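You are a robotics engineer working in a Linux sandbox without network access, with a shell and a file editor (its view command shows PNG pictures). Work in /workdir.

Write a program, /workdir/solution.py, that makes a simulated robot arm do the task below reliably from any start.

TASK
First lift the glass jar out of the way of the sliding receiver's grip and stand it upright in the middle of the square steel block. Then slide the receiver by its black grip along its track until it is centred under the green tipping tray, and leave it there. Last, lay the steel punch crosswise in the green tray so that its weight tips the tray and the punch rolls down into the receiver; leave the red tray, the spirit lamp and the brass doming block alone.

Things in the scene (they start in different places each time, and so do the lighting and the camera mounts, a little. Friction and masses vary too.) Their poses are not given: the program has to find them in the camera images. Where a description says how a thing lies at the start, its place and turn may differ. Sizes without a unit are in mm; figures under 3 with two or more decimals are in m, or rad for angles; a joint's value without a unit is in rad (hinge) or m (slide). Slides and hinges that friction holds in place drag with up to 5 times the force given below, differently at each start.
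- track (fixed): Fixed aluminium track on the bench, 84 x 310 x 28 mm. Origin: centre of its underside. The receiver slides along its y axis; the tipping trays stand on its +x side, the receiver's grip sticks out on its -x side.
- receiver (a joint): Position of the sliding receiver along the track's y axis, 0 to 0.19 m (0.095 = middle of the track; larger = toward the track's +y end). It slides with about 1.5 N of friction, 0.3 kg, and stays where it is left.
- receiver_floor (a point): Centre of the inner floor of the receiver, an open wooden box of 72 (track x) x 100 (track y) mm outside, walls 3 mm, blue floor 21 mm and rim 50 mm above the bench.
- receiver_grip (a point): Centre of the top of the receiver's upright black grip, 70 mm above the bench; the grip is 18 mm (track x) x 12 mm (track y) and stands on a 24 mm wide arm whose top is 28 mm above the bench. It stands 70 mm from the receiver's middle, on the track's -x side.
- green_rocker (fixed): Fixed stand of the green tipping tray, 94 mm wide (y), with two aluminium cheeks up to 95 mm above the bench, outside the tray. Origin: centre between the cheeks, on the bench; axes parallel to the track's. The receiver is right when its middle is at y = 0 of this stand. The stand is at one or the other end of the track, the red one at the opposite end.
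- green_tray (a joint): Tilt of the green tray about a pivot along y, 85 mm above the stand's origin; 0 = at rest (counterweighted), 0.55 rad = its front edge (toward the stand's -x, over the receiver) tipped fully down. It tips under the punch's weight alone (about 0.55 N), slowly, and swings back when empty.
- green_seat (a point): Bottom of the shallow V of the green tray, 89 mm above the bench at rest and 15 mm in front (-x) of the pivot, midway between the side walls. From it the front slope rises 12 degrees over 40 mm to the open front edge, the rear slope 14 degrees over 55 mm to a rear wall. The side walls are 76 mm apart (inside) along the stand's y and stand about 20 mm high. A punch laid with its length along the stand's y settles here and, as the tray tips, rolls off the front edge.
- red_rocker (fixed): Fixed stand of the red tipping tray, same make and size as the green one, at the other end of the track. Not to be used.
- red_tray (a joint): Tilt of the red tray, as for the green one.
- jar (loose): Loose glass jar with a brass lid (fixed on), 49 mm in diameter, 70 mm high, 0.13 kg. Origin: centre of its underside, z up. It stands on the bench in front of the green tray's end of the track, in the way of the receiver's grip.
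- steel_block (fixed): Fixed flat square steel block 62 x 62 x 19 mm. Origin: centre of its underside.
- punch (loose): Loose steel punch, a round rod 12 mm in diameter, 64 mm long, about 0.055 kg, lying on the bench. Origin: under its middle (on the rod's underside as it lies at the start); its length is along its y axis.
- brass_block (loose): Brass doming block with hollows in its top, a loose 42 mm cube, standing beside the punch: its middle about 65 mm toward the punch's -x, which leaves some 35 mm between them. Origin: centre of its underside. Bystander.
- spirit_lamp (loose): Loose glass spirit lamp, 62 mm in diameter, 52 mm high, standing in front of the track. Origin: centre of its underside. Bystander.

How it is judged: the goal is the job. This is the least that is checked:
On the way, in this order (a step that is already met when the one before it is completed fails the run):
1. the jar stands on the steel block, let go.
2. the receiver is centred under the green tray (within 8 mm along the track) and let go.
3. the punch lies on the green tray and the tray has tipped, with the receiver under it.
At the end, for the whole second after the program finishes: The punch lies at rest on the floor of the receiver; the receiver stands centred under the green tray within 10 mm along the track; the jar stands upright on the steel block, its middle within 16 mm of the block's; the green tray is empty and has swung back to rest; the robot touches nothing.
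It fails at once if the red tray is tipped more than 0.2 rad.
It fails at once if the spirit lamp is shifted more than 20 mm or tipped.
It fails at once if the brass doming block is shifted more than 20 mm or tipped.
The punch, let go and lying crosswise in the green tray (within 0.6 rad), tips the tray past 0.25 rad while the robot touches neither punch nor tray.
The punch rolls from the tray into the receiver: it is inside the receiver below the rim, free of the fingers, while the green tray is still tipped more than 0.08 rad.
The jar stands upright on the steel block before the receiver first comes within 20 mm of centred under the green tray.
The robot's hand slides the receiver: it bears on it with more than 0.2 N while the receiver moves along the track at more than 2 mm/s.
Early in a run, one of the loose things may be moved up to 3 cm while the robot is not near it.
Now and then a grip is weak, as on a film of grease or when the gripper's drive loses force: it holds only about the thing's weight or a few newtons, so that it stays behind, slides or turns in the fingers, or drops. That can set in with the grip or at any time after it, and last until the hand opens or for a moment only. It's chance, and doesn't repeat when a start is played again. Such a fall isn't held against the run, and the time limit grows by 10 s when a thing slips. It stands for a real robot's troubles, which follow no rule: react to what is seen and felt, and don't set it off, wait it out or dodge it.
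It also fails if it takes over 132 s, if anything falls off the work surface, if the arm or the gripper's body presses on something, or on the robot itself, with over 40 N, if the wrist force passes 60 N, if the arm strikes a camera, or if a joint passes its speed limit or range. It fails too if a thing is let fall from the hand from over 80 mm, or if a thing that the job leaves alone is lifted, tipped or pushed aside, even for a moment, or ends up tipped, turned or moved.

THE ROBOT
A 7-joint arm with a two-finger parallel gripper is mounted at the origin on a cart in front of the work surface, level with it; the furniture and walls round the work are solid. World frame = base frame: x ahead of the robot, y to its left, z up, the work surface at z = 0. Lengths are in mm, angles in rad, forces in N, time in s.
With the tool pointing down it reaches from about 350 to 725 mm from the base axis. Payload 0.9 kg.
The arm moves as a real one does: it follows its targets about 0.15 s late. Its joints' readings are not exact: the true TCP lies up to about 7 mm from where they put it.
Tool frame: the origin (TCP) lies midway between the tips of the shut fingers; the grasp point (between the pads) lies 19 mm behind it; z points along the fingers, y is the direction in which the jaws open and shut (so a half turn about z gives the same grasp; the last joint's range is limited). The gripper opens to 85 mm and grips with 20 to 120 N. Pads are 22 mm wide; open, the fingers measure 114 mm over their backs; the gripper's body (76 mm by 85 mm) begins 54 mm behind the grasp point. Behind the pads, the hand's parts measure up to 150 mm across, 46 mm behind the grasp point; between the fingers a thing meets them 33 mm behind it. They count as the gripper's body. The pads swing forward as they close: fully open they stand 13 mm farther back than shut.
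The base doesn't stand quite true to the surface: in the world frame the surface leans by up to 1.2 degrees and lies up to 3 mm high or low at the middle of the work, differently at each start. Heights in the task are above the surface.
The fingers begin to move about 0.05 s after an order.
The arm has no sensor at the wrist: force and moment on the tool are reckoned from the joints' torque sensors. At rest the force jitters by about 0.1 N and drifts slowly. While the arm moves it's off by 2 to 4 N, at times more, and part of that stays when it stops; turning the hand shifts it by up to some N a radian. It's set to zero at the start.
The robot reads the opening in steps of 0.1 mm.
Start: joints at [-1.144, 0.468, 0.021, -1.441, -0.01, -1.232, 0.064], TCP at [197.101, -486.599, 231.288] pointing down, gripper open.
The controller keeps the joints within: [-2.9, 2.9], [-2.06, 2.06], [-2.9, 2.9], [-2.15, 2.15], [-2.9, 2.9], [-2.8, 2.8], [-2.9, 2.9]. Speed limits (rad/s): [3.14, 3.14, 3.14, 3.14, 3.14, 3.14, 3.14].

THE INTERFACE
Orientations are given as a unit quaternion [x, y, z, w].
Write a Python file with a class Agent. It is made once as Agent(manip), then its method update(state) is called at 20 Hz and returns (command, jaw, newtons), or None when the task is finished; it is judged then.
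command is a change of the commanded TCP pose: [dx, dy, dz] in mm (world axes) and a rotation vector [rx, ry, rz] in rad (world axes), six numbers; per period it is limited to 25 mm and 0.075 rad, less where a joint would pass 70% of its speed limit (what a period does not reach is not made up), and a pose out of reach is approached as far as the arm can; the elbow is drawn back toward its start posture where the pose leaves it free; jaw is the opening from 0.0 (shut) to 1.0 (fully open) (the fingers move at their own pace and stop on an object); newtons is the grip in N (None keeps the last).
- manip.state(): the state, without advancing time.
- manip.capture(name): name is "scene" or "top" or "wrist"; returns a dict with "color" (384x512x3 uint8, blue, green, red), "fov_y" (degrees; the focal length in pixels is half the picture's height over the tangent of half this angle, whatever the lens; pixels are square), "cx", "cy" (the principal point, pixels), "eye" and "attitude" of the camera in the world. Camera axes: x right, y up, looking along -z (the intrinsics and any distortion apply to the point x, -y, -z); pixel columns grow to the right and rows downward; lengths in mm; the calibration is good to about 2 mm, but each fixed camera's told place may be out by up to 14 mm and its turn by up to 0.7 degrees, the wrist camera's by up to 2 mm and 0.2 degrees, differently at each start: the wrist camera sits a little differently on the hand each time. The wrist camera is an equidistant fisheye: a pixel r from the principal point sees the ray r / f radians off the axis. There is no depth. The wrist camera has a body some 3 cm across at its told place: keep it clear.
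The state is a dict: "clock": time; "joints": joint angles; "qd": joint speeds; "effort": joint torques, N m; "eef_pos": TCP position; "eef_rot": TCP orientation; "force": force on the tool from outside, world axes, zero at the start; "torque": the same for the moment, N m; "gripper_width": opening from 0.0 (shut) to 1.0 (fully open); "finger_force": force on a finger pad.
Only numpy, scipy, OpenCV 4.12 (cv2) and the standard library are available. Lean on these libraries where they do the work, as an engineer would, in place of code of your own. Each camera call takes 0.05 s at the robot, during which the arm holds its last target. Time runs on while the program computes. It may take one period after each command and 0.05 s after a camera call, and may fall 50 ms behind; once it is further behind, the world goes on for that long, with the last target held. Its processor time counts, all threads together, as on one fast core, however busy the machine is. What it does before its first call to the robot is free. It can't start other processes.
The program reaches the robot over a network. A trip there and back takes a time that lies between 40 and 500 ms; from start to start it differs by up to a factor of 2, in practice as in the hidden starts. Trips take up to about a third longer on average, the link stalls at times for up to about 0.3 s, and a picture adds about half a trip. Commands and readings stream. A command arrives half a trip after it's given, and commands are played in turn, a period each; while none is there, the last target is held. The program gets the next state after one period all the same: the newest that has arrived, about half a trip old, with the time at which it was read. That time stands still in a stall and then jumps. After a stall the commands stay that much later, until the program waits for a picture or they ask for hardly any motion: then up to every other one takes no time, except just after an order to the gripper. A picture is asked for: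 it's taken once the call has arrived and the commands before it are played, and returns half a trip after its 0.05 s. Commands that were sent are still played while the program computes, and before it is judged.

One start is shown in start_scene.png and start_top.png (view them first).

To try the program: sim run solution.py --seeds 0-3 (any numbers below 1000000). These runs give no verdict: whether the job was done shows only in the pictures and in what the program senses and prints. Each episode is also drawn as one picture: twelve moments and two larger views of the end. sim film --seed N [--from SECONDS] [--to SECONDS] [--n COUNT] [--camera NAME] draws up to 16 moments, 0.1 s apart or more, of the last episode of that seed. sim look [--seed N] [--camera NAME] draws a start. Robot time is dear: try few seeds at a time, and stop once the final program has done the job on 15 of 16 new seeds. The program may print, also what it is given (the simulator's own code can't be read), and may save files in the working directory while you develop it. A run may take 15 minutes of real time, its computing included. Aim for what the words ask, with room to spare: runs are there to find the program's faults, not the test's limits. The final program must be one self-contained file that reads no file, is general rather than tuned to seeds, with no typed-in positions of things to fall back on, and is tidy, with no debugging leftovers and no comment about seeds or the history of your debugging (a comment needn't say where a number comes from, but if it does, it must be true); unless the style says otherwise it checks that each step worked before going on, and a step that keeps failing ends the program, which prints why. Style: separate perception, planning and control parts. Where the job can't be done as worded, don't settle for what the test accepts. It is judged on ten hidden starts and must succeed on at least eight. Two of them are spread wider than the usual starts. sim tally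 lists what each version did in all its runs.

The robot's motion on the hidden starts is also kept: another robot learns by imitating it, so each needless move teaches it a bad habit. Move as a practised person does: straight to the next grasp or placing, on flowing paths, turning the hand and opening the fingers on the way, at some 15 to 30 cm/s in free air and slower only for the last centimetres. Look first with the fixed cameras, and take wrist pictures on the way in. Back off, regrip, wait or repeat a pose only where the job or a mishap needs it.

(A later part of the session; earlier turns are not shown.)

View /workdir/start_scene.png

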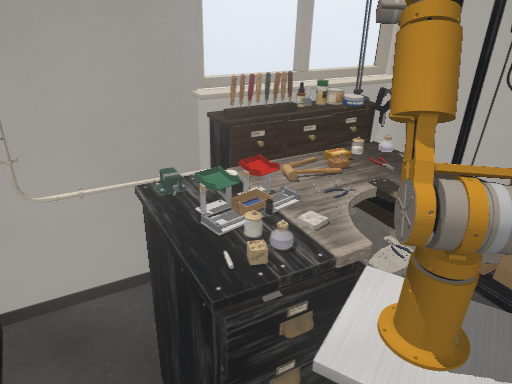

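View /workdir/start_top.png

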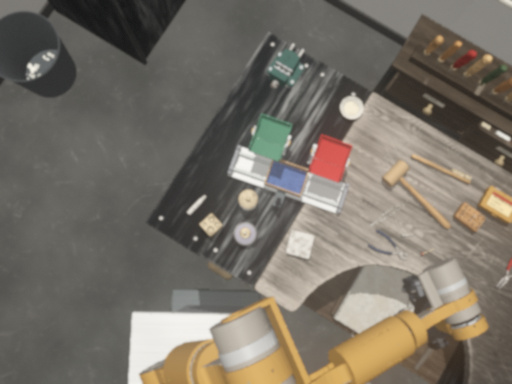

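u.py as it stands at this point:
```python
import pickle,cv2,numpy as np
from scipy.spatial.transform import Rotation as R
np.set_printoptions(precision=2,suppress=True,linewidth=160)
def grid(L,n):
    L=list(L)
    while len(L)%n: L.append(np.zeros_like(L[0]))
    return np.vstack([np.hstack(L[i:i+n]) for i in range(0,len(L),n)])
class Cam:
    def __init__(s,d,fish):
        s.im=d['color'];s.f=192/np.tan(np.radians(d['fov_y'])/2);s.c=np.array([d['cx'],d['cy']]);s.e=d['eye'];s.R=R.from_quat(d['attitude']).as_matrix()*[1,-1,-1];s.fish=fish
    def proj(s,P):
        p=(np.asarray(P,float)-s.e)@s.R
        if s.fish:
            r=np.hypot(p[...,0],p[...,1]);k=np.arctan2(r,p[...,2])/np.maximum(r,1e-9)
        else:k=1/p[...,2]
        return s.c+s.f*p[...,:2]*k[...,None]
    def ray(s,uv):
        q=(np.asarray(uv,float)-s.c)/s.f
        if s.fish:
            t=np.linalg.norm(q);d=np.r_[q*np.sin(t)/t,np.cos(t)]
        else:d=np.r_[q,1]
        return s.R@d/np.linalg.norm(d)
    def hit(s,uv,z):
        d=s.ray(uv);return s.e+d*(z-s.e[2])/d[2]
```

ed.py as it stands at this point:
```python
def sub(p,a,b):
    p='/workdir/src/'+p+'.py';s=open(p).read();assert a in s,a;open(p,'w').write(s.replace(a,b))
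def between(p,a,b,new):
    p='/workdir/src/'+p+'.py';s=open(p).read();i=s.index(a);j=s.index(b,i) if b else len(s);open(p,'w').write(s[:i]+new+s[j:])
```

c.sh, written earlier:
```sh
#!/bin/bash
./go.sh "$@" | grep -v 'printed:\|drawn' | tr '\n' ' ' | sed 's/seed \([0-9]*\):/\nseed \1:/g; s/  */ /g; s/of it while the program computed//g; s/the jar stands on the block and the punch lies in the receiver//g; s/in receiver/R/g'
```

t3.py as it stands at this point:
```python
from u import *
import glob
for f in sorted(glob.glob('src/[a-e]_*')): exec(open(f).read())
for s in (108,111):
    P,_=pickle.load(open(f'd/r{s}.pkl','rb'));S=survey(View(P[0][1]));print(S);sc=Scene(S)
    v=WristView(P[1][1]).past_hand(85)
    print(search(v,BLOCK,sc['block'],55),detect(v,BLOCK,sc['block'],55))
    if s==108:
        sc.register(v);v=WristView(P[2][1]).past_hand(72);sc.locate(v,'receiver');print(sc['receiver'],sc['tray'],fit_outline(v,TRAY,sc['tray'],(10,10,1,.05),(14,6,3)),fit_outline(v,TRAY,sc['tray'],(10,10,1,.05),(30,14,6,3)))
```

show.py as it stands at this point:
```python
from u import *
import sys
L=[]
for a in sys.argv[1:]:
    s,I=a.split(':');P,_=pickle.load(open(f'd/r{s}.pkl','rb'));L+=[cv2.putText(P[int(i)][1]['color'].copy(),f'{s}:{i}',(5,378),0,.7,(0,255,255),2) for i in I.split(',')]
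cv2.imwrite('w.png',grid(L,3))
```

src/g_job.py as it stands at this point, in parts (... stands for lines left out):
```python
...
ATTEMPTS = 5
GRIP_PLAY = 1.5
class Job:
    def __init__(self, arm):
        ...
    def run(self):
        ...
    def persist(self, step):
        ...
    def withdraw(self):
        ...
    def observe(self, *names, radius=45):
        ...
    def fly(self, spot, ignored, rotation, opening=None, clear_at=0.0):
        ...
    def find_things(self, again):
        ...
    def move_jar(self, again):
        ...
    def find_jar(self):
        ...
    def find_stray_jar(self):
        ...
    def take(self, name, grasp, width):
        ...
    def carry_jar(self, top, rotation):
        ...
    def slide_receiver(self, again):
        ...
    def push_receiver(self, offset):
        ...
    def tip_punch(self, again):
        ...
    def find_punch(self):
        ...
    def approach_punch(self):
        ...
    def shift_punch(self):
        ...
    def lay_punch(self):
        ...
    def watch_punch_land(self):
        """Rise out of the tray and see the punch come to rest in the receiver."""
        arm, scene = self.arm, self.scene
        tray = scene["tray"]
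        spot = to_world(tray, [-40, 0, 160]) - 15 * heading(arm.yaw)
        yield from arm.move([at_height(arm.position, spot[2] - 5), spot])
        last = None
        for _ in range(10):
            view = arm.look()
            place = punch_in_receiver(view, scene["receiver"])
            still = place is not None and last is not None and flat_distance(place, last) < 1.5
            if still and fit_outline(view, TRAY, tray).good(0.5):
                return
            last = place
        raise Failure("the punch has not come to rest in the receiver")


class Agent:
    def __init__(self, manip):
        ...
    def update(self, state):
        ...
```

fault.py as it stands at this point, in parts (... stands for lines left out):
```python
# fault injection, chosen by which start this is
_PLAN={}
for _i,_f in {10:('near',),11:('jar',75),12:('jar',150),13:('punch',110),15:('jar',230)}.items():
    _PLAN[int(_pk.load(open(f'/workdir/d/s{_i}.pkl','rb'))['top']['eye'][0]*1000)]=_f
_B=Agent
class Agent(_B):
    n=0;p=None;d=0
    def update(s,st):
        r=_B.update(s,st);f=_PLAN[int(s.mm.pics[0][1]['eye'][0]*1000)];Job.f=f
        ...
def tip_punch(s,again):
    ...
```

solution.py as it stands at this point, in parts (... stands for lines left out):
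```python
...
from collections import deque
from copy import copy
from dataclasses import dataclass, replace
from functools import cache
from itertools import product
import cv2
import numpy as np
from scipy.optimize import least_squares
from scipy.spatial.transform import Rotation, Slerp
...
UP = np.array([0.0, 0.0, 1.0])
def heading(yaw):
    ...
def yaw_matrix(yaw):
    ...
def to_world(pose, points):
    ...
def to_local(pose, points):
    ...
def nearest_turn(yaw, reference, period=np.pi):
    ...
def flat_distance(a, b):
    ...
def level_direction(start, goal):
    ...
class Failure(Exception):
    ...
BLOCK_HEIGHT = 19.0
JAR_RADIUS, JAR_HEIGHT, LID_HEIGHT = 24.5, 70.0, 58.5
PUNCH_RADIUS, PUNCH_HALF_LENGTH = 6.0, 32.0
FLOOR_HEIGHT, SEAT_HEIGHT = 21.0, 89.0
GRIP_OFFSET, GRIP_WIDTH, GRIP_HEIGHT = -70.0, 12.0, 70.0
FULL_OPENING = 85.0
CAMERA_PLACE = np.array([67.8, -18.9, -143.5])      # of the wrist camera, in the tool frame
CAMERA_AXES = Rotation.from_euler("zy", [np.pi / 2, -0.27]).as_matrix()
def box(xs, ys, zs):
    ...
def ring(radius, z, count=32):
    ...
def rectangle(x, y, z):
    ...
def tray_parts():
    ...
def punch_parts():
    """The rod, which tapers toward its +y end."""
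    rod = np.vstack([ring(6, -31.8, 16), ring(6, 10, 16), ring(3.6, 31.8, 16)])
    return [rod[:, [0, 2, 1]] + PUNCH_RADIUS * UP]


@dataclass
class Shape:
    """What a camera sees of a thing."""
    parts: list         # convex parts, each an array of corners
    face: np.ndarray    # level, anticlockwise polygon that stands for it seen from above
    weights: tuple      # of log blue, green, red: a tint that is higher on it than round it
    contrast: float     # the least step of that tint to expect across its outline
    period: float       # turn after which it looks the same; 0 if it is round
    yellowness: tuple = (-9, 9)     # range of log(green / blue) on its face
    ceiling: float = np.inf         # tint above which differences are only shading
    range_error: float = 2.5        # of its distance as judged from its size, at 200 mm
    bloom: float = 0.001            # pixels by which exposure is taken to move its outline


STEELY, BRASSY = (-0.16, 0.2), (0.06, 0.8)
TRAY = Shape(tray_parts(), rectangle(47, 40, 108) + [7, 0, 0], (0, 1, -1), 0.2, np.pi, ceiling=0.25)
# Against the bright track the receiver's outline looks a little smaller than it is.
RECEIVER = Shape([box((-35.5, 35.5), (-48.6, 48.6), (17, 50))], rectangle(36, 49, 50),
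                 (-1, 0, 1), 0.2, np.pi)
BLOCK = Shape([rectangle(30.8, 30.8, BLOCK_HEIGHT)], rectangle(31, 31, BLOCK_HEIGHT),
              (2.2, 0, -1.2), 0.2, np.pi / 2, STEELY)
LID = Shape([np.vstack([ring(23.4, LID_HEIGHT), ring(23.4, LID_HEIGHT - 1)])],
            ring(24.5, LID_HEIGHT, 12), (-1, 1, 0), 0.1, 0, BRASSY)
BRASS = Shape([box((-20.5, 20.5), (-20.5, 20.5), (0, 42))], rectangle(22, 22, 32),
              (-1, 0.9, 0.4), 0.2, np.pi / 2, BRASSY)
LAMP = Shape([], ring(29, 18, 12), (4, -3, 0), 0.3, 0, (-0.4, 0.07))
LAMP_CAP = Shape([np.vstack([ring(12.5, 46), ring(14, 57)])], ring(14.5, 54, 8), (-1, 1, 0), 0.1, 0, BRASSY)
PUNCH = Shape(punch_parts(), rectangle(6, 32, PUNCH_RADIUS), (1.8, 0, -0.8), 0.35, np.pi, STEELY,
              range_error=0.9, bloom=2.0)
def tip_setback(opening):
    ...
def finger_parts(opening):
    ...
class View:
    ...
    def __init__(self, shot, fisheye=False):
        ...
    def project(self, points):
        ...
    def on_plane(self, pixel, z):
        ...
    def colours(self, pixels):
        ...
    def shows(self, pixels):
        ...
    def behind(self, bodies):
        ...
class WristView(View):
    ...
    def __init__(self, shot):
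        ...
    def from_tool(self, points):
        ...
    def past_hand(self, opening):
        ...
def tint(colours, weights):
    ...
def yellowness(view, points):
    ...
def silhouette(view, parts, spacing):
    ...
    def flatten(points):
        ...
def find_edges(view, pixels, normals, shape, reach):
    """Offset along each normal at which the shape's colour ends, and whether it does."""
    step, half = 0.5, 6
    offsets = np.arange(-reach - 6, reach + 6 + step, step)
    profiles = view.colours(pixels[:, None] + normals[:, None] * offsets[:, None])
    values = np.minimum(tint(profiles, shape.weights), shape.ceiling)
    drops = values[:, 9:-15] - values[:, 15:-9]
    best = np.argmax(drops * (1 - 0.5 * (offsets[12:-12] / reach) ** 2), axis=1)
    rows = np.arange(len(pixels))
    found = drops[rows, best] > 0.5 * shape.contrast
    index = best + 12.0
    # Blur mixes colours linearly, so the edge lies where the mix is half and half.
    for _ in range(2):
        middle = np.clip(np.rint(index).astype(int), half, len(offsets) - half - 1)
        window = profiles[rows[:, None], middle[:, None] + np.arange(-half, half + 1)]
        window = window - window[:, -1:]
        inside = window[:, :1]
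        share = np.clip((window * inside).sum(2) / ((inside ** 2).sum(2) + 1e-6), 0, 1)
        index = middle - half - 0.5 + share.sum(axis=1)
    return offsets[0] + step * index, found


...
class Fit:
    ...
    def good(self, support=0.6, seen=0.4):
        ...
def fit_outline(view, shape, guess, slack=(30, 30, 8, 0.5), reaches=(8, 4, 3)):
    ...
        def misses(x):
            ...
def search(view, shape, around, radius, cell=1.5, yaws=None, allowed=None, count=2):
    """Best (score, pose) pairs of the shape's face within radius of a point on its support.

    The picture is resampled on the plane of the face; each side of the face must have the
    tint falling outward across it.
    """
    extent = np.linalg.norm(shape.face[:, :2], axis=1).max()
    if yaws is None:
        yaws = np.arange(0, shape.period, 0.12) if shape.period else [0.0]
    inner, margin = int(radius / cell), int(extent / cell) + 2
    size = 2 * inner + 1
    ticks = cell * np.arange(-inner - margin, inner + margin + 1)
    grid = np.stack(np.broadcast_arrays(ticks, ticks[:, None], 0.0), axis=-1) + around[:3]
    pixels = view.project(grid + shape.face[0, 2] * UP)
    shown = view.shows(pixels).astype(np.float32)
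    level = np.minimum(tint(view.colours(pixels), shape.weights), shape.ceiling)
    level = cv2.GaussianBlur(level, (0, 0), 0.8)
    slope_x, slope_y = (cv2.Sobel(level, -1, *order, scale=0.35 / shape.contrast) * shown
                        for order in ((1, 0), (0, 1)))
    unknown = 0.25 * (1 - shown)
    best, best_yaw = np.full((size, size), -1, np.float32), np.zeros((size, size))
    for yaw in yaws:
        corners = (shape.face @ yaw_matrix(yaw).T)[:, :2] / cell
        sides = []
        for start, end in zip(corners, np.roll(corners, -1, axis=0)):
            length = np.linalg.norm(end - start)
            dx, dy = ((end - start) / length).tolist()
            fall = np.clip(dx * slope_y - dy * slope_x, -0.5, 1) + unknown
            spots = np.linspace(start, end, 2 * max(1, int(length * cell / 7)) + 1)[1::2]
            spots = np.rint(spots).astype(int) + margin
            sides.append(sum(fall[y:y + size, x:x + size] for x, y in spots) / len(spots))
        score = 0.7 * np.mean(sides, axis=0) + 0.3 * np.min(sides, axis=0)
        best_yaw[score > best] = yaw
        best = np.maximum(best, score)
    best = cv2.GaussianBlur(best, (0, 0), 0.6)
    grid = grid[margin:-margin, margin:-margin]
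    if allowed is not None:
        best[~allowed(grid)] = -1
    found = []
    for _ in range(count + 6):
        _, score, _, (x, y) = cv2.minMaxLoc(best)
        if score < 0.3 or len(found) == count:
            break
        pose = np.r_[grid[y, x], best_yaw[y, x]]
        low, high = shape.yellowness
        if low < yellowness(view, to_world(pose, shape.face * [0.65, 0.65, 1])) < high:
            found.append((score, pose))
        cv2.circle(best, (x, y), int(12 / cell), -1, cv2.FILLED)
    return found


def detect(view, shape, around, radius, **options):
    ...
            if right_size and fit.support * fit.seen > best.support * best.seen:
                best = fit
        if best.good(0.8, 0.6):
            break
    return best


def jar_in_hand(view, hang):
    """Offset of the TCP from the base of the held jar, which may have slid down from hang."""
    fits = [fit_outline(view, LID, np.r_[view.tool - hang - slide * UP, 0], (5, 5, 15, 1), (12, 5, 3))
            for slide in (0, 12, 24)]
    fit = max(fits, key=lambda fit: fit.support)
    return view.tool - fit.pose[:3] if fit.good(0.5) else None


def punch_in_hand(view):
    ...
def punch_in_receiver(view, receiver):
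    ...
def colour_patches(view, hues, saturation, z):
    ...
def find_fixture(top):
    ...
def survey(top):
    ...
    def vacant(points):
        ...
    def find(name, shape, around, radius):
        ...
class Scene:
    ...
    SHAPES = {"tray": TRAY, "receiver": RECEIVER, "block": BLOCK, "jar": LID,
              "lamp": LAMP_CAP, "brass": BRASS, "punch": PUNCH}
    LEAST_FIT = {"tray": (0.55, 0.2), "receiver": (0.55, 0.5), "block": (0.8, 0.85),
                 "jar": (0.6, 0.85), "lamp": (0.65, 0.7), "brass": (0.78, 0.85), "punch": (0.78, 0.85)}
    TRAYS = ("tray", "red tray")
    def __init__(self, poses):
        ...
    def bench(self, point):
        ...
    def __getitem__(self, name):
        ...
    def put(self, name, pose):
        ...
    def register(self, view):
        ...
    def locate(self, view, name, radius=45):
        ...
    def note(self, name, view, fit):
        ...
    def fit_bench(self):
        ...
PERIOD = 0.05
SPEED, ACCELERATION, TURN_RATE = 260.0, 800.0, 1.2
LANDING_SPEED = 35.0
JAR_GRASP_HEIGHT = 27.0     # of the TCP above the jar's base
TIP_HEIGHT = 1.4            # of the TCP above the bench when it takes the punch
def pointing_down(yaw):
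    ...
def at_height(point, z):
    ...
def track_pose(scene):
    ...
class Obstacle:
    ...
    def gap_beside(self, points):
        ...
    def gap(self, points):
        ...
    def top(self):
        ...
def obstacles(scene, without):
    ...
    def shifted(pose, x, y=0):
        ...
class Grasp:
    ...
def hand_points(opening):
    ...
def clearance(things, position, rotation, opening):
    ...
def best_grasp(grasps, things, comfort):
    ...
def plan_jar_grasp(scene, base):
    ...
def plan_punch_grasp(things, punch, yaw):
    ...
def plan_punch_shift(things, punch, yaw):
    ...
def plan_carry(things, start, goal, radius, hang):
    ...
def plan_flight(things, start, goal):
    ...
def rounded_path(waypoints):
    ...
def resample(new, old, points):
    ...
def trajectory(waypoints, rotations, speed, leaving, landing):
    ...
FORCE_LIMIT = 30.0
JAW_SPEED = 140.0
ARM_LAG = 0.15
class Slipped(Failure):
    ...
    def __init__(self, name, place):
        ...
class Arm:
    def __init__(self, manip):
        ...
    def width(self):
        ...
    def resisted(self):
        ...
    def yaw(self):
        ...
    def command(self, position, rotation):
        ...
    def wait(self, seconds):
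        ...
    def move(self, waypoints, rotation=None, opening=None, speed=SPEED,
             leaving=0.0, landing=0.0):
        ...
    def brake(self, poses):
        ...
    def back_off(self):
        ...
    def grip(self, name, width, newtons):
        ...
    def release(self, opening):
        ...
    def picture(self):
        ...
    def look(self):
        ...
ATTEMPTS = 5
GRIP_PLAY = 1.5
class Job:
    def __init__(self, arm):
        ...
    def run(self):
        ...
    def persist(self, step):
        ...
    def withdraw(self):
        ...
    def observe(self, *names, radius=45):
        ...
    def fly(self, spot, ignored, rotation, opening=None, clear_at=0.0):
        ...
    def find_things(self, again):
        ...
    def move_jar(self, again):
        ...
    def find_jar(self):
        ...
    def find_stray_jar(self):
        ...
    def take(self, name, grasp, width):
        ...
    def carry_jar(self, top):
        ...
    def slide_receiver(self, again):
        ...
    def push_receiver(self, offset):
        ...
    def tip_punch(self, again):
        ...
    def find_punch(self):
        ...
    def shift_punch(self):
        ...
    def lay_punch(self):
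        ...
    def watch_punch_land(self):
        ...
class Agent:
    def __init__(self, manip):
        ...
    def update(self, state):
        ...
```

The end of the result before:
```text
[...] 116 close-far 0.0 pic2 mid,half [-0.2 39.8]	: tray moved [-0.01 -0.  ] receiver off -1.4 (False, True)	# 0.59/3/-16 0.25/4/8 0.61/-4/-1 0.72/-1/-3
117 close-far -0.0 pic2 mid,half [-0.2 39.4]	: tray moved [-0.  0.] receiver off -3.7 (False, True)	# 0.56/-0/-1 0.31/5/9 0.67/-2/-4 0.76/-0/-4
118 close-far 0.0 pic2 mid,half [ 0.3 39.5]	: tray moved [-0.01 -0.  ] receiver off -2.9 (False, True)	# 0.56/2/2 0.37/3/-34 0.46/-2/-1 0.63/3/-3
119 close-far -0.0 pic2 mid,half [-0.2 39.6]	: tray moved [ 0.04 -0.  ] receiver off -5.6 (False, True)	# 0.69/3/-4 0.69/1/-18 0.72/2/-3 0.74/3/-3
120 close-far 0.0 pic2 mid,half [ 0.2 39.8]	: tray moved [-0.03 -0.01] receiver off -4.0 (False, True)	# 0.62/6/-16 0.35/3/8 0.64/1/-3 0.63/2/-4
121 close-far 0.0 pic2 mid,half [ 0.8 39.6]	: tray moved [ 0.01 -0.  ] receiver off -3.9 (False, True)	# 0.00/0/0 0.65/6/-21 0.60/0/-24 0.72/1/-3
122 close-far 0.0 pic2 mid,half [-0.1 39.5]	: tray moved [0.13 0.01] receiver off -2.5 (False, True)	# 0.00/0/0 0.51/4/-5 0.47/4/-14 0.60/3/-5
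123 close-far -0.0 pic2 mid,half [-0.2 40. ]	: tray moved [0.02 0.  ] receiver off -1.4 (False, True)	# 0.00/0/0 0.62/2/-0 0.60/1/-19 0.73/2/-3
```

```bash
cd /workdir; cat > t8.py <<'E'
from u import *
import glob,sys
for f in sorted(glob.glob('src/[a-e]_*')): exec(open(f).read())
_f=fit_outline;L=[]
def fit_outline(v,sh,g,*a,**k):
    r=_f(v,sh,g,*a,**k)
    if sh is TRAY:
        print('  ',sc['tray'],g,r.pose,round(r.seen,2),round(r.support,2));im=v.image.astype(np.uint8)
        for pp,c in((g,(0,255,255)),(r.pose,(255,0,255))):
            for u in v.project(silhouette(v,[to_world(pp,q) for q in TRAY.parts],2)[0]): cv2.circle(im,tuple(np.rint(u).astype(int).tolist()),0,c,-1)
        L.append(cv2.resize(im[:280,100:480],None,fx=1.7,fy=1.7))
    return r
for s in (106,100,104):
    print(s)
    P,log=pickle.load(open(f'd/r{s}.pkl','rb'));sc=Scene(survey(View(P[0][1])))
    v=WristView(P[1][1]).past_hand(85);sc.register(v)
    for n in ("receiver","jar","brass","punch"): sc.locate(v,n)
    v=WristView(P[2][1]).past_hand(72)
    for n in ("receiver","tray","jar"): sc.locate(v,n)
    for i in (5,7): sc.locate(WristView(P[i][1]).past_hand(13),'tray')
cv2.imwrite('z.png',grid(L,3))
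E
python3 t8.py
```

View /workdir/z.png

```text
106
   [ 640.76 -215.1    -0.13   -0.42] [ 638.5  -219.1    -0.13   -0.42] [ 639.28 -218.71   -3.3    -0.39] 0.36 0.47
   [ 640.76 -215.1    -1.72   -0.42] [ 611.13 -201.84   -1.72   -0.42] [ 611.13 -201.84   -1.72   -0.42] 0.56 0.0
   [ 640.76 -215.1    -1.72   -0.42] [ 640.37 -214.93   -1.72   -0.42] [ 640.71 -219.02   -4.12   -0.43] 0.7 0.68
100
   [ 661.69 -169.09   -2.28   -0.56] [ 655.15 -171.66   -2.28   -0.56] [ 657.39 -170.99   -6.34   -0.5 ] 0.38 0.63
   [ 656.59 -170.75   -3.58   -0.5 ] [ 623.15 -152.47   -3.58   -0.5 ] [ 621.84 -152.53   -8.03   -0.56] 0.59 0.25
   [ 656.59 -170.75   -3.58   -0.5 ] [ 640.67 -162.05   -3.58   -0.5 ] [ 644.82 -170.54   18.87   -0.56] 0.68 0.45
104
   [ 670.05 -176.38   -6.4    -0.49] [ 666.03 -179.82   -6.4    -0.49] [ 667.09 -180.41   -5.32   -0.49] 0.36 0.86
   [ 666.95 -180.35   -4.83   -0.49] [ 631.6  -161.63   -4.83   -0.49] [ 631.39 -161.48   -4.35   -0.49] 0.57 0.26
   [ 666.95 -180.35   -4.83   -0.49] [ 638.26 -165.16   -4.83   -0.49] [ 641.82 -164.93   11.68   -0.47] 0.68 0.4
```

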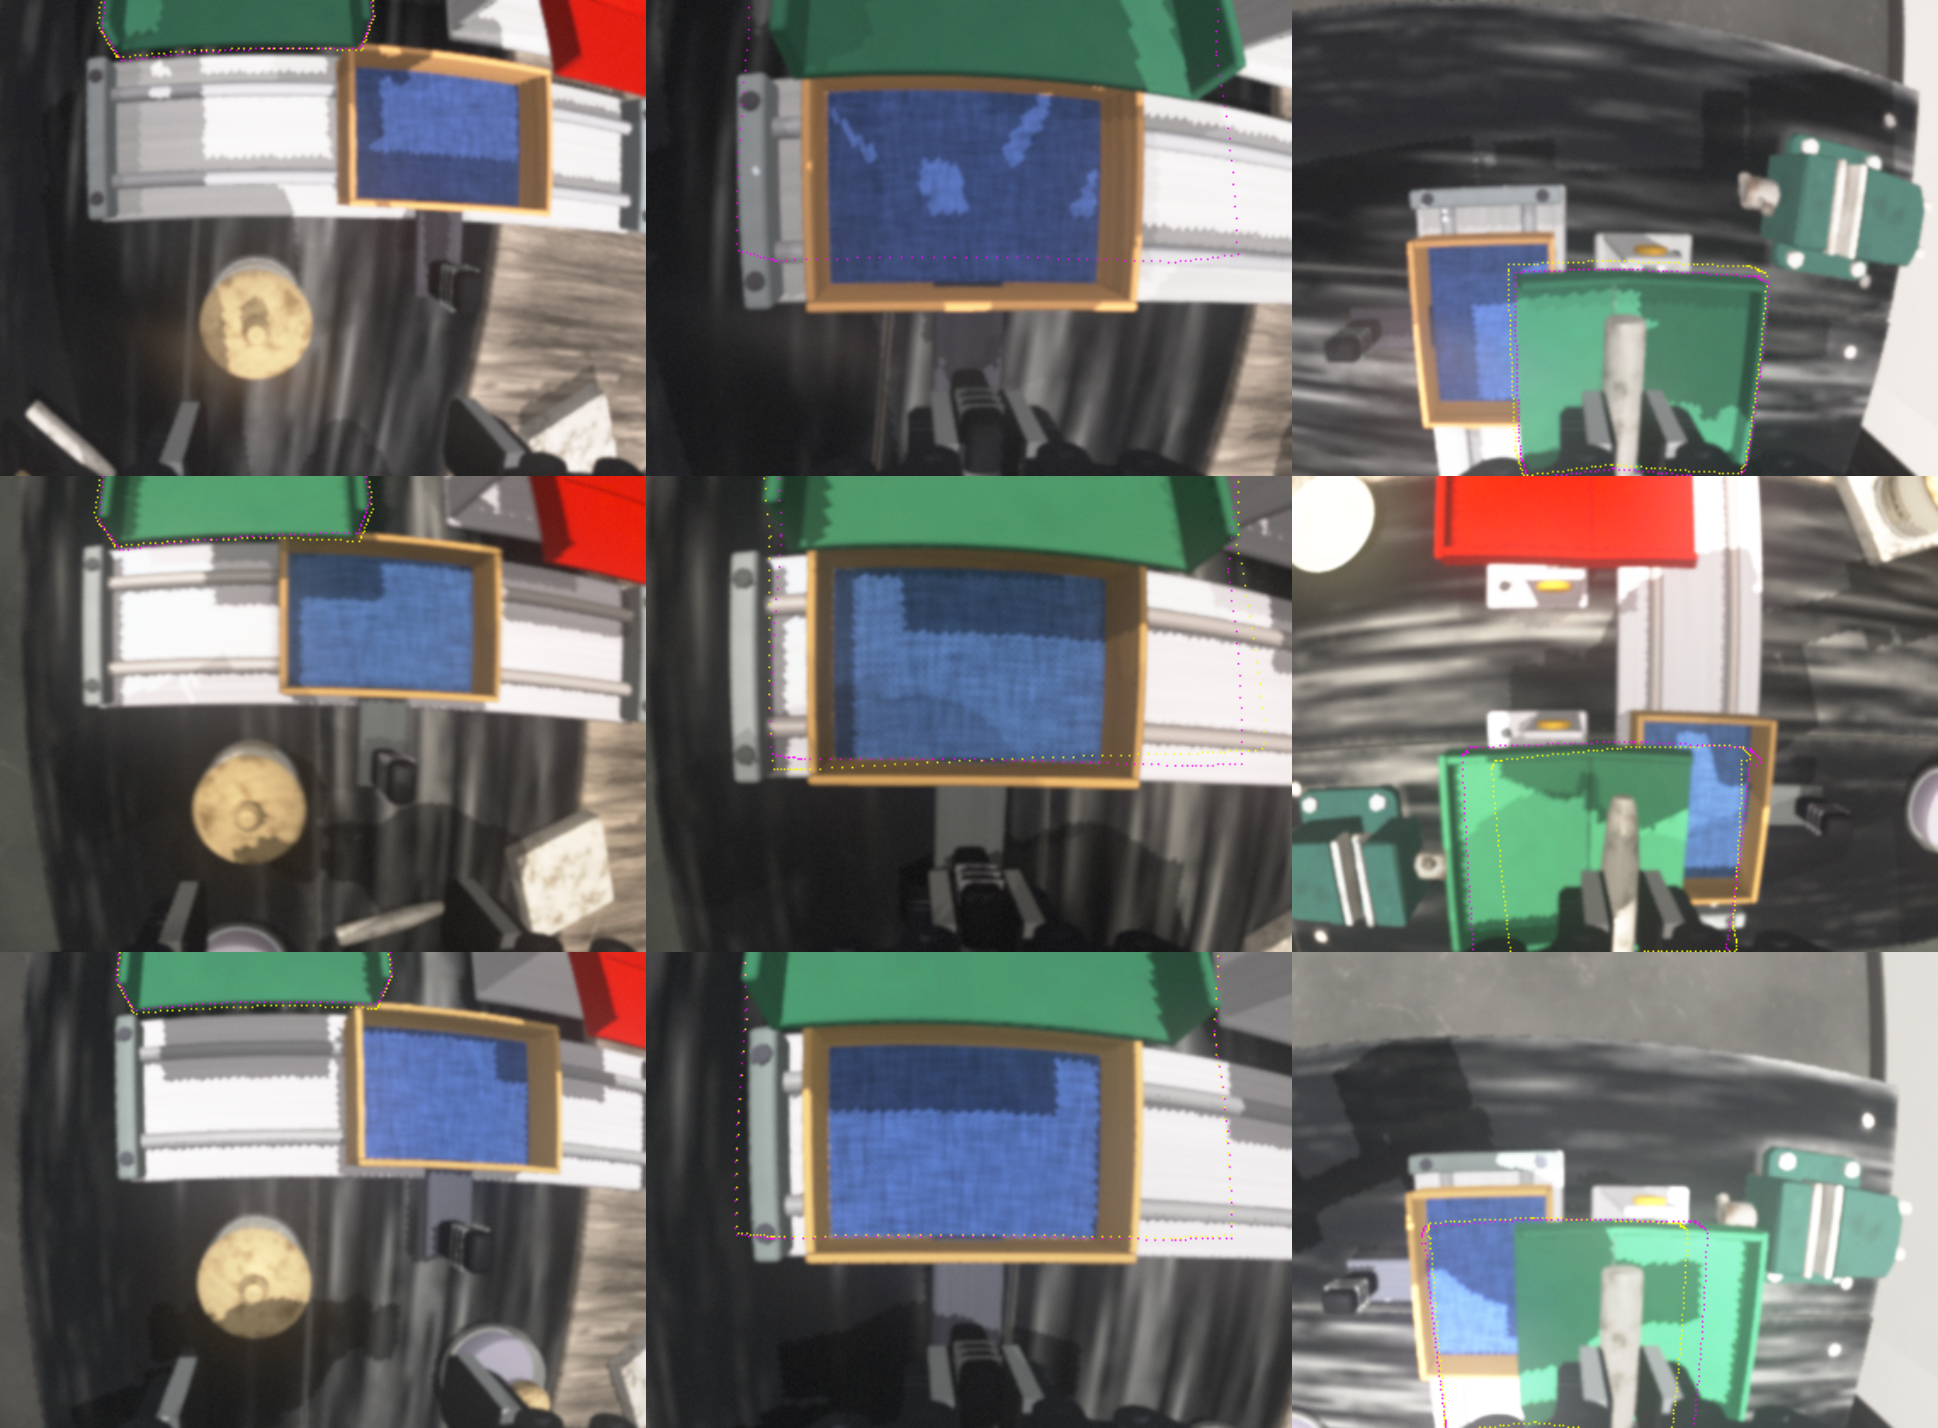

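```bash
cd /workdir; python3 - <<'E'
from ed import *
sub('b_shapes',"    ceiling: float = np.inf         # tint above which differences are only shading\n","")
sub('b_shapes',"(0, 1, -1), 0.2, np.pi, ceiling=0.25)","(-0.38, 1, -0.62), 0.18, np.pi)")
sub('c_fit',"values = np.minimum(tint(profiles, shape.weights), shape.ceiling)","values = tint(profiles, shape.weights)")
sub('d_scene',"    level = np.minimum(tint(view.colours(pixels), shape.weights), shape.ceiling)\n    level = cv2.GaussianBlur(level, (0, 0), 0.8)","    level = cv2.GaussianBlur(tint(view.colours(pixels), shape.weights), (0, 0), 0.8)")
E
cat > t9.py <<'E'
from u import *
import glob,sys
for f in sorted(glob.glob('src/[a-e]_*')): exec(open(f).read())
_f=detect_tray
def detect_tray(v,g):
    r=_f(v,g);print('| sup %.2f dz %5.1f'%(r.support,r.pose[2]-g[2]),end=' ');return r
for s in list(range(100,124))+[4,6,7,8,9]:
    print(s,end=' ')
    P,log=pickle.load(open(f'd/r{s}.pkl','rb'));sc=Scene(survey(View(P[0][1])))
    if s==119: del P[3:5]
    if s in(113,111): del P[6]
    if s==114: del P[6:8]
    v=WristView(P[1][1]).past_hand(85);sc.register(v)
    for n in ("receiver","jar","brass","punch"): sc.locate(v,n)
    v=WristView(P[2][1]).past_hand(72)
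    for n in ("receiver","tray","jar"): sc.locate(v,n)
    T=sc['tray'];print('%.3f'%(T[3]-sc['receiver'][3]),end=' ')
    for i in (5,7,-1):
        v=WristView(P[i][1]).past_hand(13);sc.locate(v,'tray');print('(%4.1f %4.1f)'%tuple(to_local(T,sc['tray'][:3])[:2]),end=' ')
        if i==7: print(punch_in_hand(v),end=' ')
    print(punch_in_receiver(v,np.r_[to_world(T,[-61,0,0]),T[3]]) is not None)
E
python3 t9.py
```

```text
100 | sup 0.83 dz  -3.7 0.002 | sup 0.57 dz  -4.4 ( 0.1  0.3) | sup 0.93 dz  -3.0 ( 2.6 -0.4) 1.0 | sup 0.75 dz  -1.6 ( 1.2 -0.3) True
101 | sup 0.76 dz   1.9 -0.001 | sup 0.66 dz   1.0 ( 0.4 -0.4) | sup 0.92 dz  -0.9 ( 0.3 -0.6) 1.25 | sup 0.72 dz  -1.5 ( 0.0 -0.4) True
102 | sup 0.95 dz  -0.4 -0.007 | sup 0.64 dz  -3.6 ( 0.1  0.5) | sup 0.88 dz  -2.2 ( 0.1 -2.0) 1.25 | sup 0.88 dz  -0.6 (-0.9 -1.7) True
103 | sup 0.90 dz   2.4 -0.013 | sup 0.71 dz   1.4 ( 0.4 -0.1) | sup 0.84 dz  -1.3 ( 1.2  1.0) 1.25 | sup 0.87 dz  -1.0 ( 0.8  0.9) True
104 | sup 0.93 dz   1.1 0.002 | sup 0.73 dz  -0.5 ( 0.6 -0.0) | sup 0.90 dz  -3.4 (-0.2 -0.4) 2.75 | sup 0.77 dz  -4.8 (-0.8 -0.0) True
105 | sup 0.84 dz   3.3 -0.005 | sup 0.69 dz   0.5 ( 0.2 -0.5) | sup 0.81 dz  -2.7 (-1.7 -1.2) 1.0 | sup 0.78 dz  -3.8 (-3.0 -0.8) True
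106 | sup 0.89 dz   0.6 -0.010 | sup 0.76 dz  -1.5 (-0.3 -0.0) | sup 0.91 dz  -1.7 (-0.7  1.2) 2.25 | sup 0.75 dz  -2.3 (-1.0  1.4) True
107 | sup 0.90 dz  -2.9 -0.011 | sup 0.71 dz  -0.7 ( 0.9 -0.3) | sup 0.91 dz  -3.7 ( 0.7 -1.4) 0.5 | sup 0.77 dz  -3.5 (-0.2 -1.2) True
108 | sup 0.83 dz   0.1 -0.008 | sup 0.67 dz   0.5 ( 2.2 -0.1) | sup 0.93 dz  -2.1 ( 3.6  0.4) 1.25 | sup 0.91 dz  -0.6 ( 3.2  0.7) True
109 | sup 0.84 dz   1.7 -0.009 | sup 0.70 dz   2.9 ( 2.0 -0.7) | sup 0.91 dz  -0.4 (-0.7 -0.1) 0.0 | sup 0.73 dz  -2.1 (-1.6  0.3) True
110 | sup 0.68 dz  -0.9 0.011 | sup 0.66 dz   0.2 ( 2.3 -0.5) | sup 0.91 dz  -1.2 ( 3.1  0.0) 1.0 | sup 0.91 dz  -0.2 ( 2.9  0.2) True
111 | sup 0.90 dz   0.8 -0.004 | sup 0.80 dz  -3.1 (-0.1  0.5) | sup 0.95 dz  -1.6 ( 0.3  0.2) 1.25 | sup 0.86 dz  -1.9 (-0.1  0.4) True
112 | sup 0.95 dz  -0.7 -0.002 | sup 0.87 dz  -1.4 ( 0.5 -0.1) | sup 0.96 dz  -1.5 (-0.0 -1.3) 1.75 | sup 0.94 dz  -0.9 (-1.1 -0.9) True
113 | sup 0.77 dz   3.9 -0.010 | sup 0.70 dz   0.7 ( 0.4 -0.1) | sup 0.80 dz  -1.9 (-2.0 -2.9) 1.0 | sup 0.81 dz  -3.2 (-2.8 -2.1) True
114 | sup 0.80 dz   0.2 -0.002 | sup 0.61 dz   2.3 ( 2.6 -0.5) | sup 0.88 dz  -1.3 ( 1.9  0.0) 2.25 | sup 0.74 dz  -2.9 (-0.2  0.4) True
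115 | sup 0.97 dz  -7.9 -0.001 | sup 0.69 dz  -4.6 ( 1.1  0.1) | sup 0.87 dz  -5.6 ( 1.2 -2.9) 1.25 | sup 0.75 dz  -3.7 ( 0.4 -2.7) True
116 | sup 0.94 dz   2.6 -0.014 | sup 0.68 dz   0.3 (-0.2 -0.5) | sup 0.79 dz  -2.5 (-0.4 -4.7) 0.75 | sup 0.91 dz  -3.0 (-1.4 -4.0) True
117 | sup 0.93 dz  -1.5 -0.020 | sup 0.68 dz  -2.3 ( 1.0  0.5) | sup 0.91 dz  -3.1 ( 0.6 -1.0) 0.75 | sup 0.94 dz  -2.8 (-0.2 -1.0) True
118 | sup 0.82 dz  -1.1 -0.015 | sup 0.70 dz  -0.9 ( 0.7  0.1) | sup 0.71 dz  -2.5 ( 1.0 -1.3) 1.25 | sup 0.82 dz  -1.8 ( 0.4 -1.1) True
119 | sup 0.93 dz   0.1 -0.006 | sup 0.66 dz  -0.7 ( 0.6 -0.3) | sup 0.90 dz  -2.5 ( 2.6 -0.9) 1.75 | sup 0.87 dz  -3.0 ( 1.8 -0.9) True
120 | sup 0.81 dz  -2.5 -0.007 | sup 0.69 dz  -1.8 ( 1.6 -0.1) | sup 0.83 dz  -3.5 ( 3.1 -4.0) 1.5 | sup 0.81 dz  -3.9 ( 1.6 -3.4) True
121 | sup 0.86 dz   2.3 -0.017 | sup 0.81 dz  -3.4 ( 0.1  0.3) | sup 0.73 dz  -1.4 (-1.5 -1.6) 2.0 | sup 0.89 dz  -2.0 (-2.4 -1.2) True
122 | sup 0.81 dz  -6.0 -0.009 | sup 0.73 dz  -2.5 ( 2.7 -0.1) | sup 0.80 dz  -4.2 ( 3.0  0.3) 2.75 | sup 0.89 dz  -3.6 ( 2.4  0.4) True
123 | sup 0.92 dz  -1.8 -0.002 | sup 0.75 dz  -1.6 ( 1.5  0.4) | sup 0.91 dz  -1.6 ( 2.2 -1.5) 0.75 | sup 0.84 dz  -1.6 ( 1.6 -0.9) True
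4 | sup 0.77 dz  -1.9 -0.006 | sup 0.50 dz  -3.3 ( 0.0  0.0) | sup 0.73 dz  -3.6 ( 1.0  1.0) 2.25 | sup 0.86 dz  -3.5 ( 0.9  1.5) True
6 | sup 0.86 dz  -0.0 -0.010 | sup 0.69 dz  -2.3 ( 1.0  0.1) | sup 0.86 dz  -4.1 ( 0.8 -1.2) 0.0 | sup 0.77 dz  -4.6 (-0.2 -0.5) True
7 | sup 0.87 dz   4.4 0.000 | sup 0.63 dz   1.6 ( 0.5 -0.4) | sup 0.89 dz  -3.3 (-1.7 -0.1) 2.75 | sup 0.72 dz  -3.0 (-1.7 -0.2) True
8 | sup 0.89 dz   4.4 -0.001 | sup 0.67 dz   1.0 ( 0.1 -0.4) | sup 0.92 dz  -3.4 (-1.2 -0.5) 2.5 | sup 0.85 dz  -3.5 (-1.7 -0.5) True
9 | sup 0.88 dz   0.5 -0.004 | sup 0.67 dz  -1.4 ( 0.2  0.1) | sup 0.77 dz  -4.4 ( 0.2 -0.7) 2.0 | sup 0.88 dz  -6.1 (-0.7  2.0) True
```

```bash
cd /workdir; python3 - <<'E'
from ed import *
sub('g_job',"if still and fit_outline(view, TRAY, tray).good(0.5):","if still and tray_at_rest(view, tray):")
sub('d_scene',"def jar_in_hand",'''def tray_at_rest(view, tray):
    fit = fit_outline(view, TRAY, tray)
    return fit.good() and np.linalg.norm(fit.pose[:3] - tray[:3]) < 9


def jar_in_hand''')
E
./c.sh 124-137; echo; sed -i "s/13:('punch',110)/13:('punch',130),5:('punch',330)/" fault.py; ./c.sh 10,11,13,5 fault.py
```

```text

seed 124: ran (4.65 s, 0.19 s ) peaks : {'wrist_N': 0.78, 'joint_speed': 0.17} Traceback (most recent call last): File "/workdir/dev.py", line 1244, in update try: r=_A.update(s,st) ~~~~~~~~~^^^^^^ File "/workdir/dev.py", line 1220, in update return next(self.commands, None) File "/workdir/dev.py", line 964, in run yield from self.persist(step) File "/workdir/dev.py", line 974, in persist return (yield from step(again=attempt > 1)) ^^^^^^^^^^^^^^^^^^^^^^^^^^^^^^^^^^ File "/workdir/dev.py", line 1014, in find_things scene.locate(view, name) ~~~~~~~~~~~~^^^^^^^^^^^^ File "/workdir/dev.py", line 567, in locate fit = detect(view, self.SHAPES[name], guess, radius, yaws) File "/workdir/dev.py", line 1262, in g r=f(*a,**k);show(r,*a);return r ~~~~^^^^^^ TypeError: _d() takes 5 positional arguments but 6 were given forces 
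seed 125: ran (4.61 s, 0.09 s ) peaks : {'wrist_N': 0.81, 'joint_speed': 0.18} Traceback (most recent call last): File "/workdir/dev.py", line 1244, in update try: r=_A.update(s,st) ~~~~~~~~~^^^^^^ File "/workdir/dev.py", line 1220, in update return next(self.commands, None) File "/workdir/dev.py", line 964, in run yield from self.persist(step) File "/workdir/dev.py", line 974, in persist return (yield from step(again=attempt > 1)) ^^^^^^^^^^^^^^^^^^^^^^^^^^^^^^^^^^ File "/workdir/dev.py", line 1014, in find_things scene.locate(view, name) ~~~~~~~~~~~~^^^^^^^^^^^^ File "/workdir/dev.py", line 567, in locate fit = detect(view, self.SHAPES[name], guess, radius, yaws) File "/workdir/dev.py", line 1262, in g r=f(*a,**k);show(r,*a);return r ~~~~^^^^^^ TypeError: _d() takes 5 positional arguments but 6 were given forces 
seed 126: ran (3.96 s, 0.12 s ) peaks : {'wrist_N': 0.82, 'joint_speed': 0.19} Traceback (most recent call last): File "/workdir/dev.py", line 1244, in update try: r=_A.update(s,st) ~~~~~~~~~^^^^^^ File "/workdir/dev.py", line 1220, in update return next(self.commands, None) File "/workdir/dev.py", line 964, in run yield from self.persist(step) File "/workdir/dev.py", line 974, in persist return (yield from step(again=attempt > 1)) ^^^^^^^^^^^^^^^^^^^^^^^^^^^^^^^^^^ File "/workdir/dev.py", line 1014, in find_things scene.locate(view, name) ~~~~~~~~~~~~^^^^^^^^^^^^ File "/workdir/dev.py", line 567, in locate fit = detect(view, self.SHAPES[name], guess, radius, yaws) File "/workdir/dev.py", line 1262, in g r=f(*a,**k);show(r,*a);return r ~~~~^^^^^^ TypeError: _d() takes 5 positional arguments but 6 were given forces 
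seed 127: ran (4.69 s, 0.13 s ) peaks : {'wrist_N': 0.8, 'joint_speed': 0.18} Traceback (most recent call last): File "/workdir/dev.py", line 1244, in update try: r=_A.update(s,st) ~~~~~~~~~^^^^^^ File "/workdir/dev.py", line 1220, in update return next(self.commands, None) File "/workdir/dev.py", line 964, in run yield from self.persist(step) File "/workdir/dev.py", line 974, in persist return (yield from step(again=attempt > 1)) ^^^^^^^^^^^^^^^^^^^^^^^^^^^^^^^^^^ File "/workdir/dev.py", line 1014, in find_things scene.locate(view, name) ~~~~~~~~~~~~^^^^^^^^^^^^ File "/workdir/dev.py", line 567, in locate fit = detect(view, self.SHAPES[name], guess, radius, yaws) File "/workdir/dev.py", line 1262, in g r=f(*a,**k);show(r,*a);return r ~~~~^^^^^^ TypeError: _d() takes 5 positional arguments but 6 were given forces 
seed 128: ran (4.21 s, 0.11 s ) peaks : {'wrist_N': 0.8, 'joint_speed': 0.2} Traceback (most recent call last): File "/workdir/dev.py", line 1244, in update try: r=_A.update(s,st) ~~~~~~~~~^^^^^^ File "/workdir/dev.py", line 1220, in update return next(self.commands, None) File "/workdir/dev.py", line 964, in run yield from self.persist(step) File "/workdir/dev.py", line 974, in persist return (yield from step(again=attempt > 1)) ^^^^^^^^^^^^^^^^^^^^^^^^^^^^^^^^^^ File "/workdir/dev.py", line 1014, in find_things scene.locate(view, name) ~~~~~~~~~~~~^^^^^^^^^^^^ File "/workdir/dev.py", line 567, in locate fit = detect(view, self.SHAPES[name], guess, radius, yaws) File "/workdir/dev.py", line 1262, in g r=f(*a,**k);show(r,*a);return r ~~~~^^^^^^ TypeError: _d() takes 5 positional arguments but 6 were given forces 
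seed 129: ran (3.98 s, 0.13 s ) peaks : {'wrist_N': 0.81, 'joint_speed': 0.17} Traceback (most recent call last): File "/workdir/dev.py", line 1244, in update try: r=_A.update(s,st) ~~~~~~~~~^^^^^^ File "/workdir/dev.py", line 1220, in update return next(self.commands, None) File "/workdir/dev.py", line 964, in run yield from self.persist(step) File "/workdir/dev.py", line 974, in persist return (yield from step(again=attempt > 1)) ^^^^^^^^^^^^^^^^^^^^^^^^^^^^^^^^^^ File "/workdir/dev.py", line 1014, in find_things scene.locate(view, name) ~~~~~~~~~~~~^^^^^^^^^^^^ File "/workdir/dev.py", line 567, in locate fit = detect(view, self.SHAPES[name], guess, radius, yaws) File "/workdir/dev.py", line 1262, in g r=f(*a,**k);show(r,*a);return r ~~~~^^^^^^ TypeError: _d() takes 5 positional arguments but 6 were given forces 
seed 130: ran (4.19 s, 0.11 s ) peaks : {'wrist_N': 0.84, 'joint_speed': 0.18} Traceback (most recent call last): File "/workdir/dev.py", line 1244, in update try: r=_A.update(s,st) ~~~~~~~~~^^^^^^ File "/workdir/dev.py", line 1220, in update return next(self.commands, None) File "/workdir/dev.py", line 964, in run yield from self.persist(step) File "/workdir/dev.py", line 974, in persist return (yield from step(again=attempt > 1)) ^^^^^^^^^^^^^^^^^^^^^^^^^^^^^^^^^^ File "/workdir/dev.py", line 1014, in find_things scene.locate(view, name) ~~~~~~~~~~~~^^^^^^^^^^^^ File "/workdir/dev.py", line 567, in locate fit = detect(view, self.SHAPES[name], guess, radius, yaws) File "/workdir/dev.py", line 1262, in g r=f(*a,**k);show(r,*a);return r ~~~~^^^^^^ TypeError: _d() takes 5 positional arguments but 6 were given forces 
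seed 131: ran (4.31 s, 0.11 s ) peaks : {'wrist_N': 0.78, 'joint_speed': 0.17} Traceback (most recent call last): File "/workdir/dev.py", line 1244, in update try: r=_A.update(s,st) ~~~~~~~~~^^^^^^ File "/workdir/dev.py", line 1220, in update return next(self.commands, None) File "/workdir/dev.py", line 964, in run yield from self.persist(step) File "/workdir/dev.py", line 974, in persist return (yield from step(again=attempt > 1)) ^^^^^^^^^^^^^^^^^^^^^^^^^^^^^^^^^^ File "/workdir/dev.py", line 1014, in find_things scene.locate(view, name) ~~~~~~~~~~~~^^^^^^^^^^^^ File "/workdir/dev.py", line 567, in locate fit = detect(view, self.SHAPES[name], guess, radius, yaws) File "/workdir/dev.py", line 1262, in g r=f(*a,**k);show(r,*a);return r ~~~~^^^^^^ TypeError: _d() takes 5 positional arguments but 6 were given forces 
seed 132: ran (3.84 s, 0.15 s ) peaks : {'wrist_N': 0.77, 'joint_speed': 0.2} Traceback (most recent call last): File "/workdir/dev.py", line 1244, in update try: r=_A.update(s,st) ~~~~~~~~~^^^^^^ File "/workdir/dev.py", line 1220, in update return next(self.commands, None) File "/workdir/dev.py", line 964, in run yield from self.persist(step) File "/workdir/dev.py", line 974, in persist return (yield from step(again=attempt > 1)) ^^^^^^^^^^^^^^^^^^^^^^^^^^^^^^^^^^ File "/workdir/dev.py", line 1014, in find_things scene.locate(view, name) ~~~~~~~~~~~~^^^^^^^^^^^^ File "/workdir/dev.py", line 567, in locate fit = detect(view, self.SHAPES[name], guess, radius, yaws) File "/workdir/dev.py", line 1262, in g r=f(*a,**k);show(r,*a);return r ~~~~^^^^^^ TypeError: _d() takes 5 positional arguments but 6 were given forces 
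seed 133: ran (3.75 s, 0.12 s ) peaks : {'wrist_N': 0.77, 'joint_speed': 0.19} Traceback (most recent call last): File "/workdir/dev.py", line 1244, in update try: r=_A.update(s,st) ~~~~~~~~~^^^^^^ File "/workdir/dev.py", line 1220, in update return next(self.commands, None) File "/workdir/dev.py", line 964, in run yield from self.persist(step) File "/workdir/dev.py", line 974, in persist return (yield from step(again=attempt > 1)) ^^^^^^^^^^^^^^^^^^^^^^^^^^^^^^^^^^ File "/workdir/dev.py", line 1014, in find_things scene.locate(view, name) ~~~~~~~~~~~~^^^^^^^^^^^^ File "/workdir/dev.py", line 567, in locate fit = detect(view, self.SHAPES[name], guess, radius, yaws) File "/workdir/dev.py", line 1262, in g r=f(*a,**k);show(r,*a);return r ~~~~^^^^^^ TypeError: _d() takes 5 positional arguments but 6 were given forces 
seed 134: ran (3.66 s, 0.11 s ) peaks : {'wrist_N': 0.73, 'joint_speed': 0.17} Traceback (most recent call last): File "/workdir/dev.py", line 1244, in update try: r=_A.update(s,st) ~~~~~~~~~^^^^^^ File "/workdir/dev.py", line 1220, in update return next(self.commands, None) File "/workdir/dev.py", line 964, in run yield from self.persist(step) File "/workdir/dev.py", line 974, in persist return (yield from step(again=attempt > 1)) ^^^^^^^^^^^^^^^^^^^^^^^^^^^^^^^^^^ File "/workdir/dev.py", line 1014, in find_things scene.locate(view, name) ~~~~~~~~~~~~^^^^^^^^^^^^ File "/workdir/dev.py", line 567, in locate fit = detect(view, self.SHAPES[name], guess, radius, yaws) File "/workdir/dev.py", line 1262, in g r=f(*a,**k);show(r,*a);return r ~~~~^^^^^^ TypeError: _d() takes 5 positional arguments but 6 were given forces 
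seed 135: ran (4.05 s, 0.13 s ) peaks : {'wrist_N': 0.71, 'joint_speed': 0.19} Traceback (most recent call last): File "/workdir/dev.py", line 1244, in update try: r=_A.update(s,st) ~~~~~~~~~^^^^^^ File "/workdir/dev.py", line 1220, in update return next(self.commands, None) File "/workdir/dev.py", line 964, in run yield from self.persist(step) File "/workdir/dev.py", line 974, in persist return (yield from step(again=attempt > 1)) ^^^^^^^^^^^^^^^^^^^^^^^^^^^^^^^^^^ File "/workdir/dev.py", line 1014, in find_things scene.locate(view, name) ~~~~~~~~~~~~^^^^^^^^^^^^ File "/workdir/dev.py", line 567, in locate fit = detect(view, self.SHAPES[name], guess, radius, yaws) File "/workdir/dev.py", line 1262, in g r=f(*a,**k);show(r,*a);return r ~~~~^^^^^^ TypeError: _d() takes 5 positional arguments but 6 were given forces 
seed 136: ran (4.13 s, 0.13 s ) peaks : {'wrist_N': 0.77, 'joint_speed': 0.18} Traceback (most recent call last): File "/workdir/dev.py", line 1244, in update try: r=_A.update(s,st) ~~~~~~~~~^^^^^^ File "/workdir/dev.py", line 1220, in update return next(self.commands, None) File "/workdir/dev.py", line 964, in run yield from self.persist(step) File "/workdir/dev.py", line 974, in persist return (yield from step(again=attempt > 1)) ^^^^^^^^^^^^^^^^^^^^^^^^^^^^^^^^^^ File "/workdir/dev.py", line 1014, in find_things scene.locate(view, name) ~~~~~~~~~~~~^^^^^^^^^^^^ File "/workdir/dev.py", line 567, in locate fit = detect(view, self.SHAPES[name], guess, radius, yaws) File "/workdir/dev.py", line 1262, in g r=f(*a,**k);show(r,*a);return r ~~~~^^^^^^ TypeError: _d() takes 5 positional arguments but 6 were given forces 
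seed 137: ran (4.31 s, 0.1 s ) peaks : {'wrist_N': 0.8, 'joint_speed': 0.19} Traceback (most recent call last): File "/workdir/dev.py", line 1244, in update try: r=_A.update(s,st) ~~~~~~~~~^^^^^^ File "/workdir/dev.py", line 1220, in update return next(self.commands, None) File "/workdir/dev.py", line 964, in run yield from self.persist(step) File "/workdir/dev.py", line 974, in persist return (yield from step(again=attempt > 1)) ^^^^^^^^^^^^^^^^^^^^^^^^^^^^^^^^^^ File "/workdir/dev.py", line 1014, in find_things scene.locate(view, name) ~~~~~~~~~~~~^^^^^^^^^^^^ File "/workdir/dev.py", line 567, in locate fit = detect(view, self.SHAPES[name], guess, radius, yaws) File "/workdir/dev.py", line 1262, in g r=f(*a,**k);show(r,*a);return r ~~~~^^^^^^ TypeError: _d() takes 5 positional arguments but 6 were given forces 14 run 

seed 10: ran (4.68 s, 0.13 s ) peaks : {'wrist_N': 0.91, 'joint_speed': 0.17} Traceback (most recent call last): File "/workdir/dev.py", line 1244, in update try: r=_A.update(s,st) ~~~~~~~~~^^^^^^ File "/workdir/dev.py", line 1220, in update return next(self.commands, None) File "/workdir/dev.py", line 964, in run yield from self.persist(step) File "/workdir/dev.py", line 974, in persist return (yield from step(again=attempt > 1)) ^^^^^^^^^^^^^^^^^^^^^^^^^^^^^^^^^^ File "/workdir/dev.py", line 1014, in find_things scene.locate(view, name) ~~~~~~~~~~~~^^^^^^^^^^^^ File "/workdir/dev.py", line 567, in locate fit = detect(view, self.SHAPES[name], guess, radius, yaws) File "/workdir/dev.py", line 1262, in g r=f(*a,**k);show(r,*a);return r ~~~~^^^^^^ TypeError: _d() takes 5 positional arguments but 6 were given forces 
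seed 11: ran (4.21 s, 0.12 s ) peaks : {'wrist_N': 0.8, 'joint_speed': 0.16} Traceback (most recent call last): File "/workdir/dev.py", line 1244, in update try: r=_A.update(s,st) ~~~~~~~~~^^^^^^ File "/workdir/dev.py", line 1220, in update return next(self.commands, None) File "/workdir/dev.py", line 964, in run yield from self.persist(step) File "/workdir/dev.py", line 974, in persist return (yield from step(again=attempt > 1)) ^^^^^^^^^^^^^^^^^^^^^^^^^^^^^^^^^^ File "/workdir/dev.py", line 1014, in find_things scene.locate(view, name) ~~~~~~~~~~~~^^^^^^^^^^^^ File "/workdir/dev.py", line 567, in locate fit = detect(view, self.SHAPES[name], guess, radius, yaws) File "/workdir/dev.py", line 1262, in g r=f(*a,**k);show(r,*a);return r ~~~~^^^^^^ TypeError: _d() takes 5 positional arguments but 6 were given forces 
seed 13: ran (3.81 s, 0.12 s ) peaks : {'wrist_N': 0.74, 'joint_speed': 0.19} Traceback (most recent call last): File "/workdir/dev.py", line 1244, in update try: r=_A.update(s,st) ~~~~~~~~~^^^^^^ File "/workdir/dev.py", line 1220, in update return next(self.commands, None) File "/workdir/dev.py", line 964, in run yield from self.persist(step) File "/workdir/dev.py", line 974, in persist return (yield from step(again=attempt > 1)) ^^^^^^^^^^^^^^^^^^^^^^^^^^^^^^^^^^ File "/workdir/dev.py", line 1014, in find_things scene.locate(view, name) ~~~~~~~~~~~~^^^^^^^^^^^^ File "/workdir/dev.py", line 567, in locate fit = detect(view, self.SHAPES[name], guess, radius, yaws) File "/workdir/dev.py", line 1262, in g r=f(*a,**k);show(r,*a);return r ~~~~^^^^^^ TypeError: _d() takes 5 positional arguments but 6 were given forces 
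seed 5: ran (4.11 s, 0.12 s ) peaks : {'wrist_N': 0.71, 'joint_speed': 0.17} Traceback (most recent call last): File "/workdir/dev.py", line 1244, in update try: r=_A.update(s,st) ~~~~~~~~~^^^^^^ File "/workdir/dev.py", line 1220, in update return next(self.commands, None) File "/workdir/dev.py", line 964, in run yield from self.persist(step) File "/workdir/dev.py", line 974, in persist return (yield from step(again=attempt > 1)) ^^^^^^^^^^^^^^^^^^^^^^^^^^^^^^^^^^ File "/workdir/dev.py", line 1014, in find_things scene.locate(view, name) ~~~~~~~~~~~~^^^^^^^^^^^^ File "/workdir/dev.py", line 567, in locate fit = detect(view, self.SHAPES[name], guess, radius, yaws) File "/workdir/dev.py", line 1262, in g r=f(*a,**k);show(r,*a);return r ~~~~^^^^^^ TypeError: _d() takes 5 positional arguments but 6 were given forces 4 run
```

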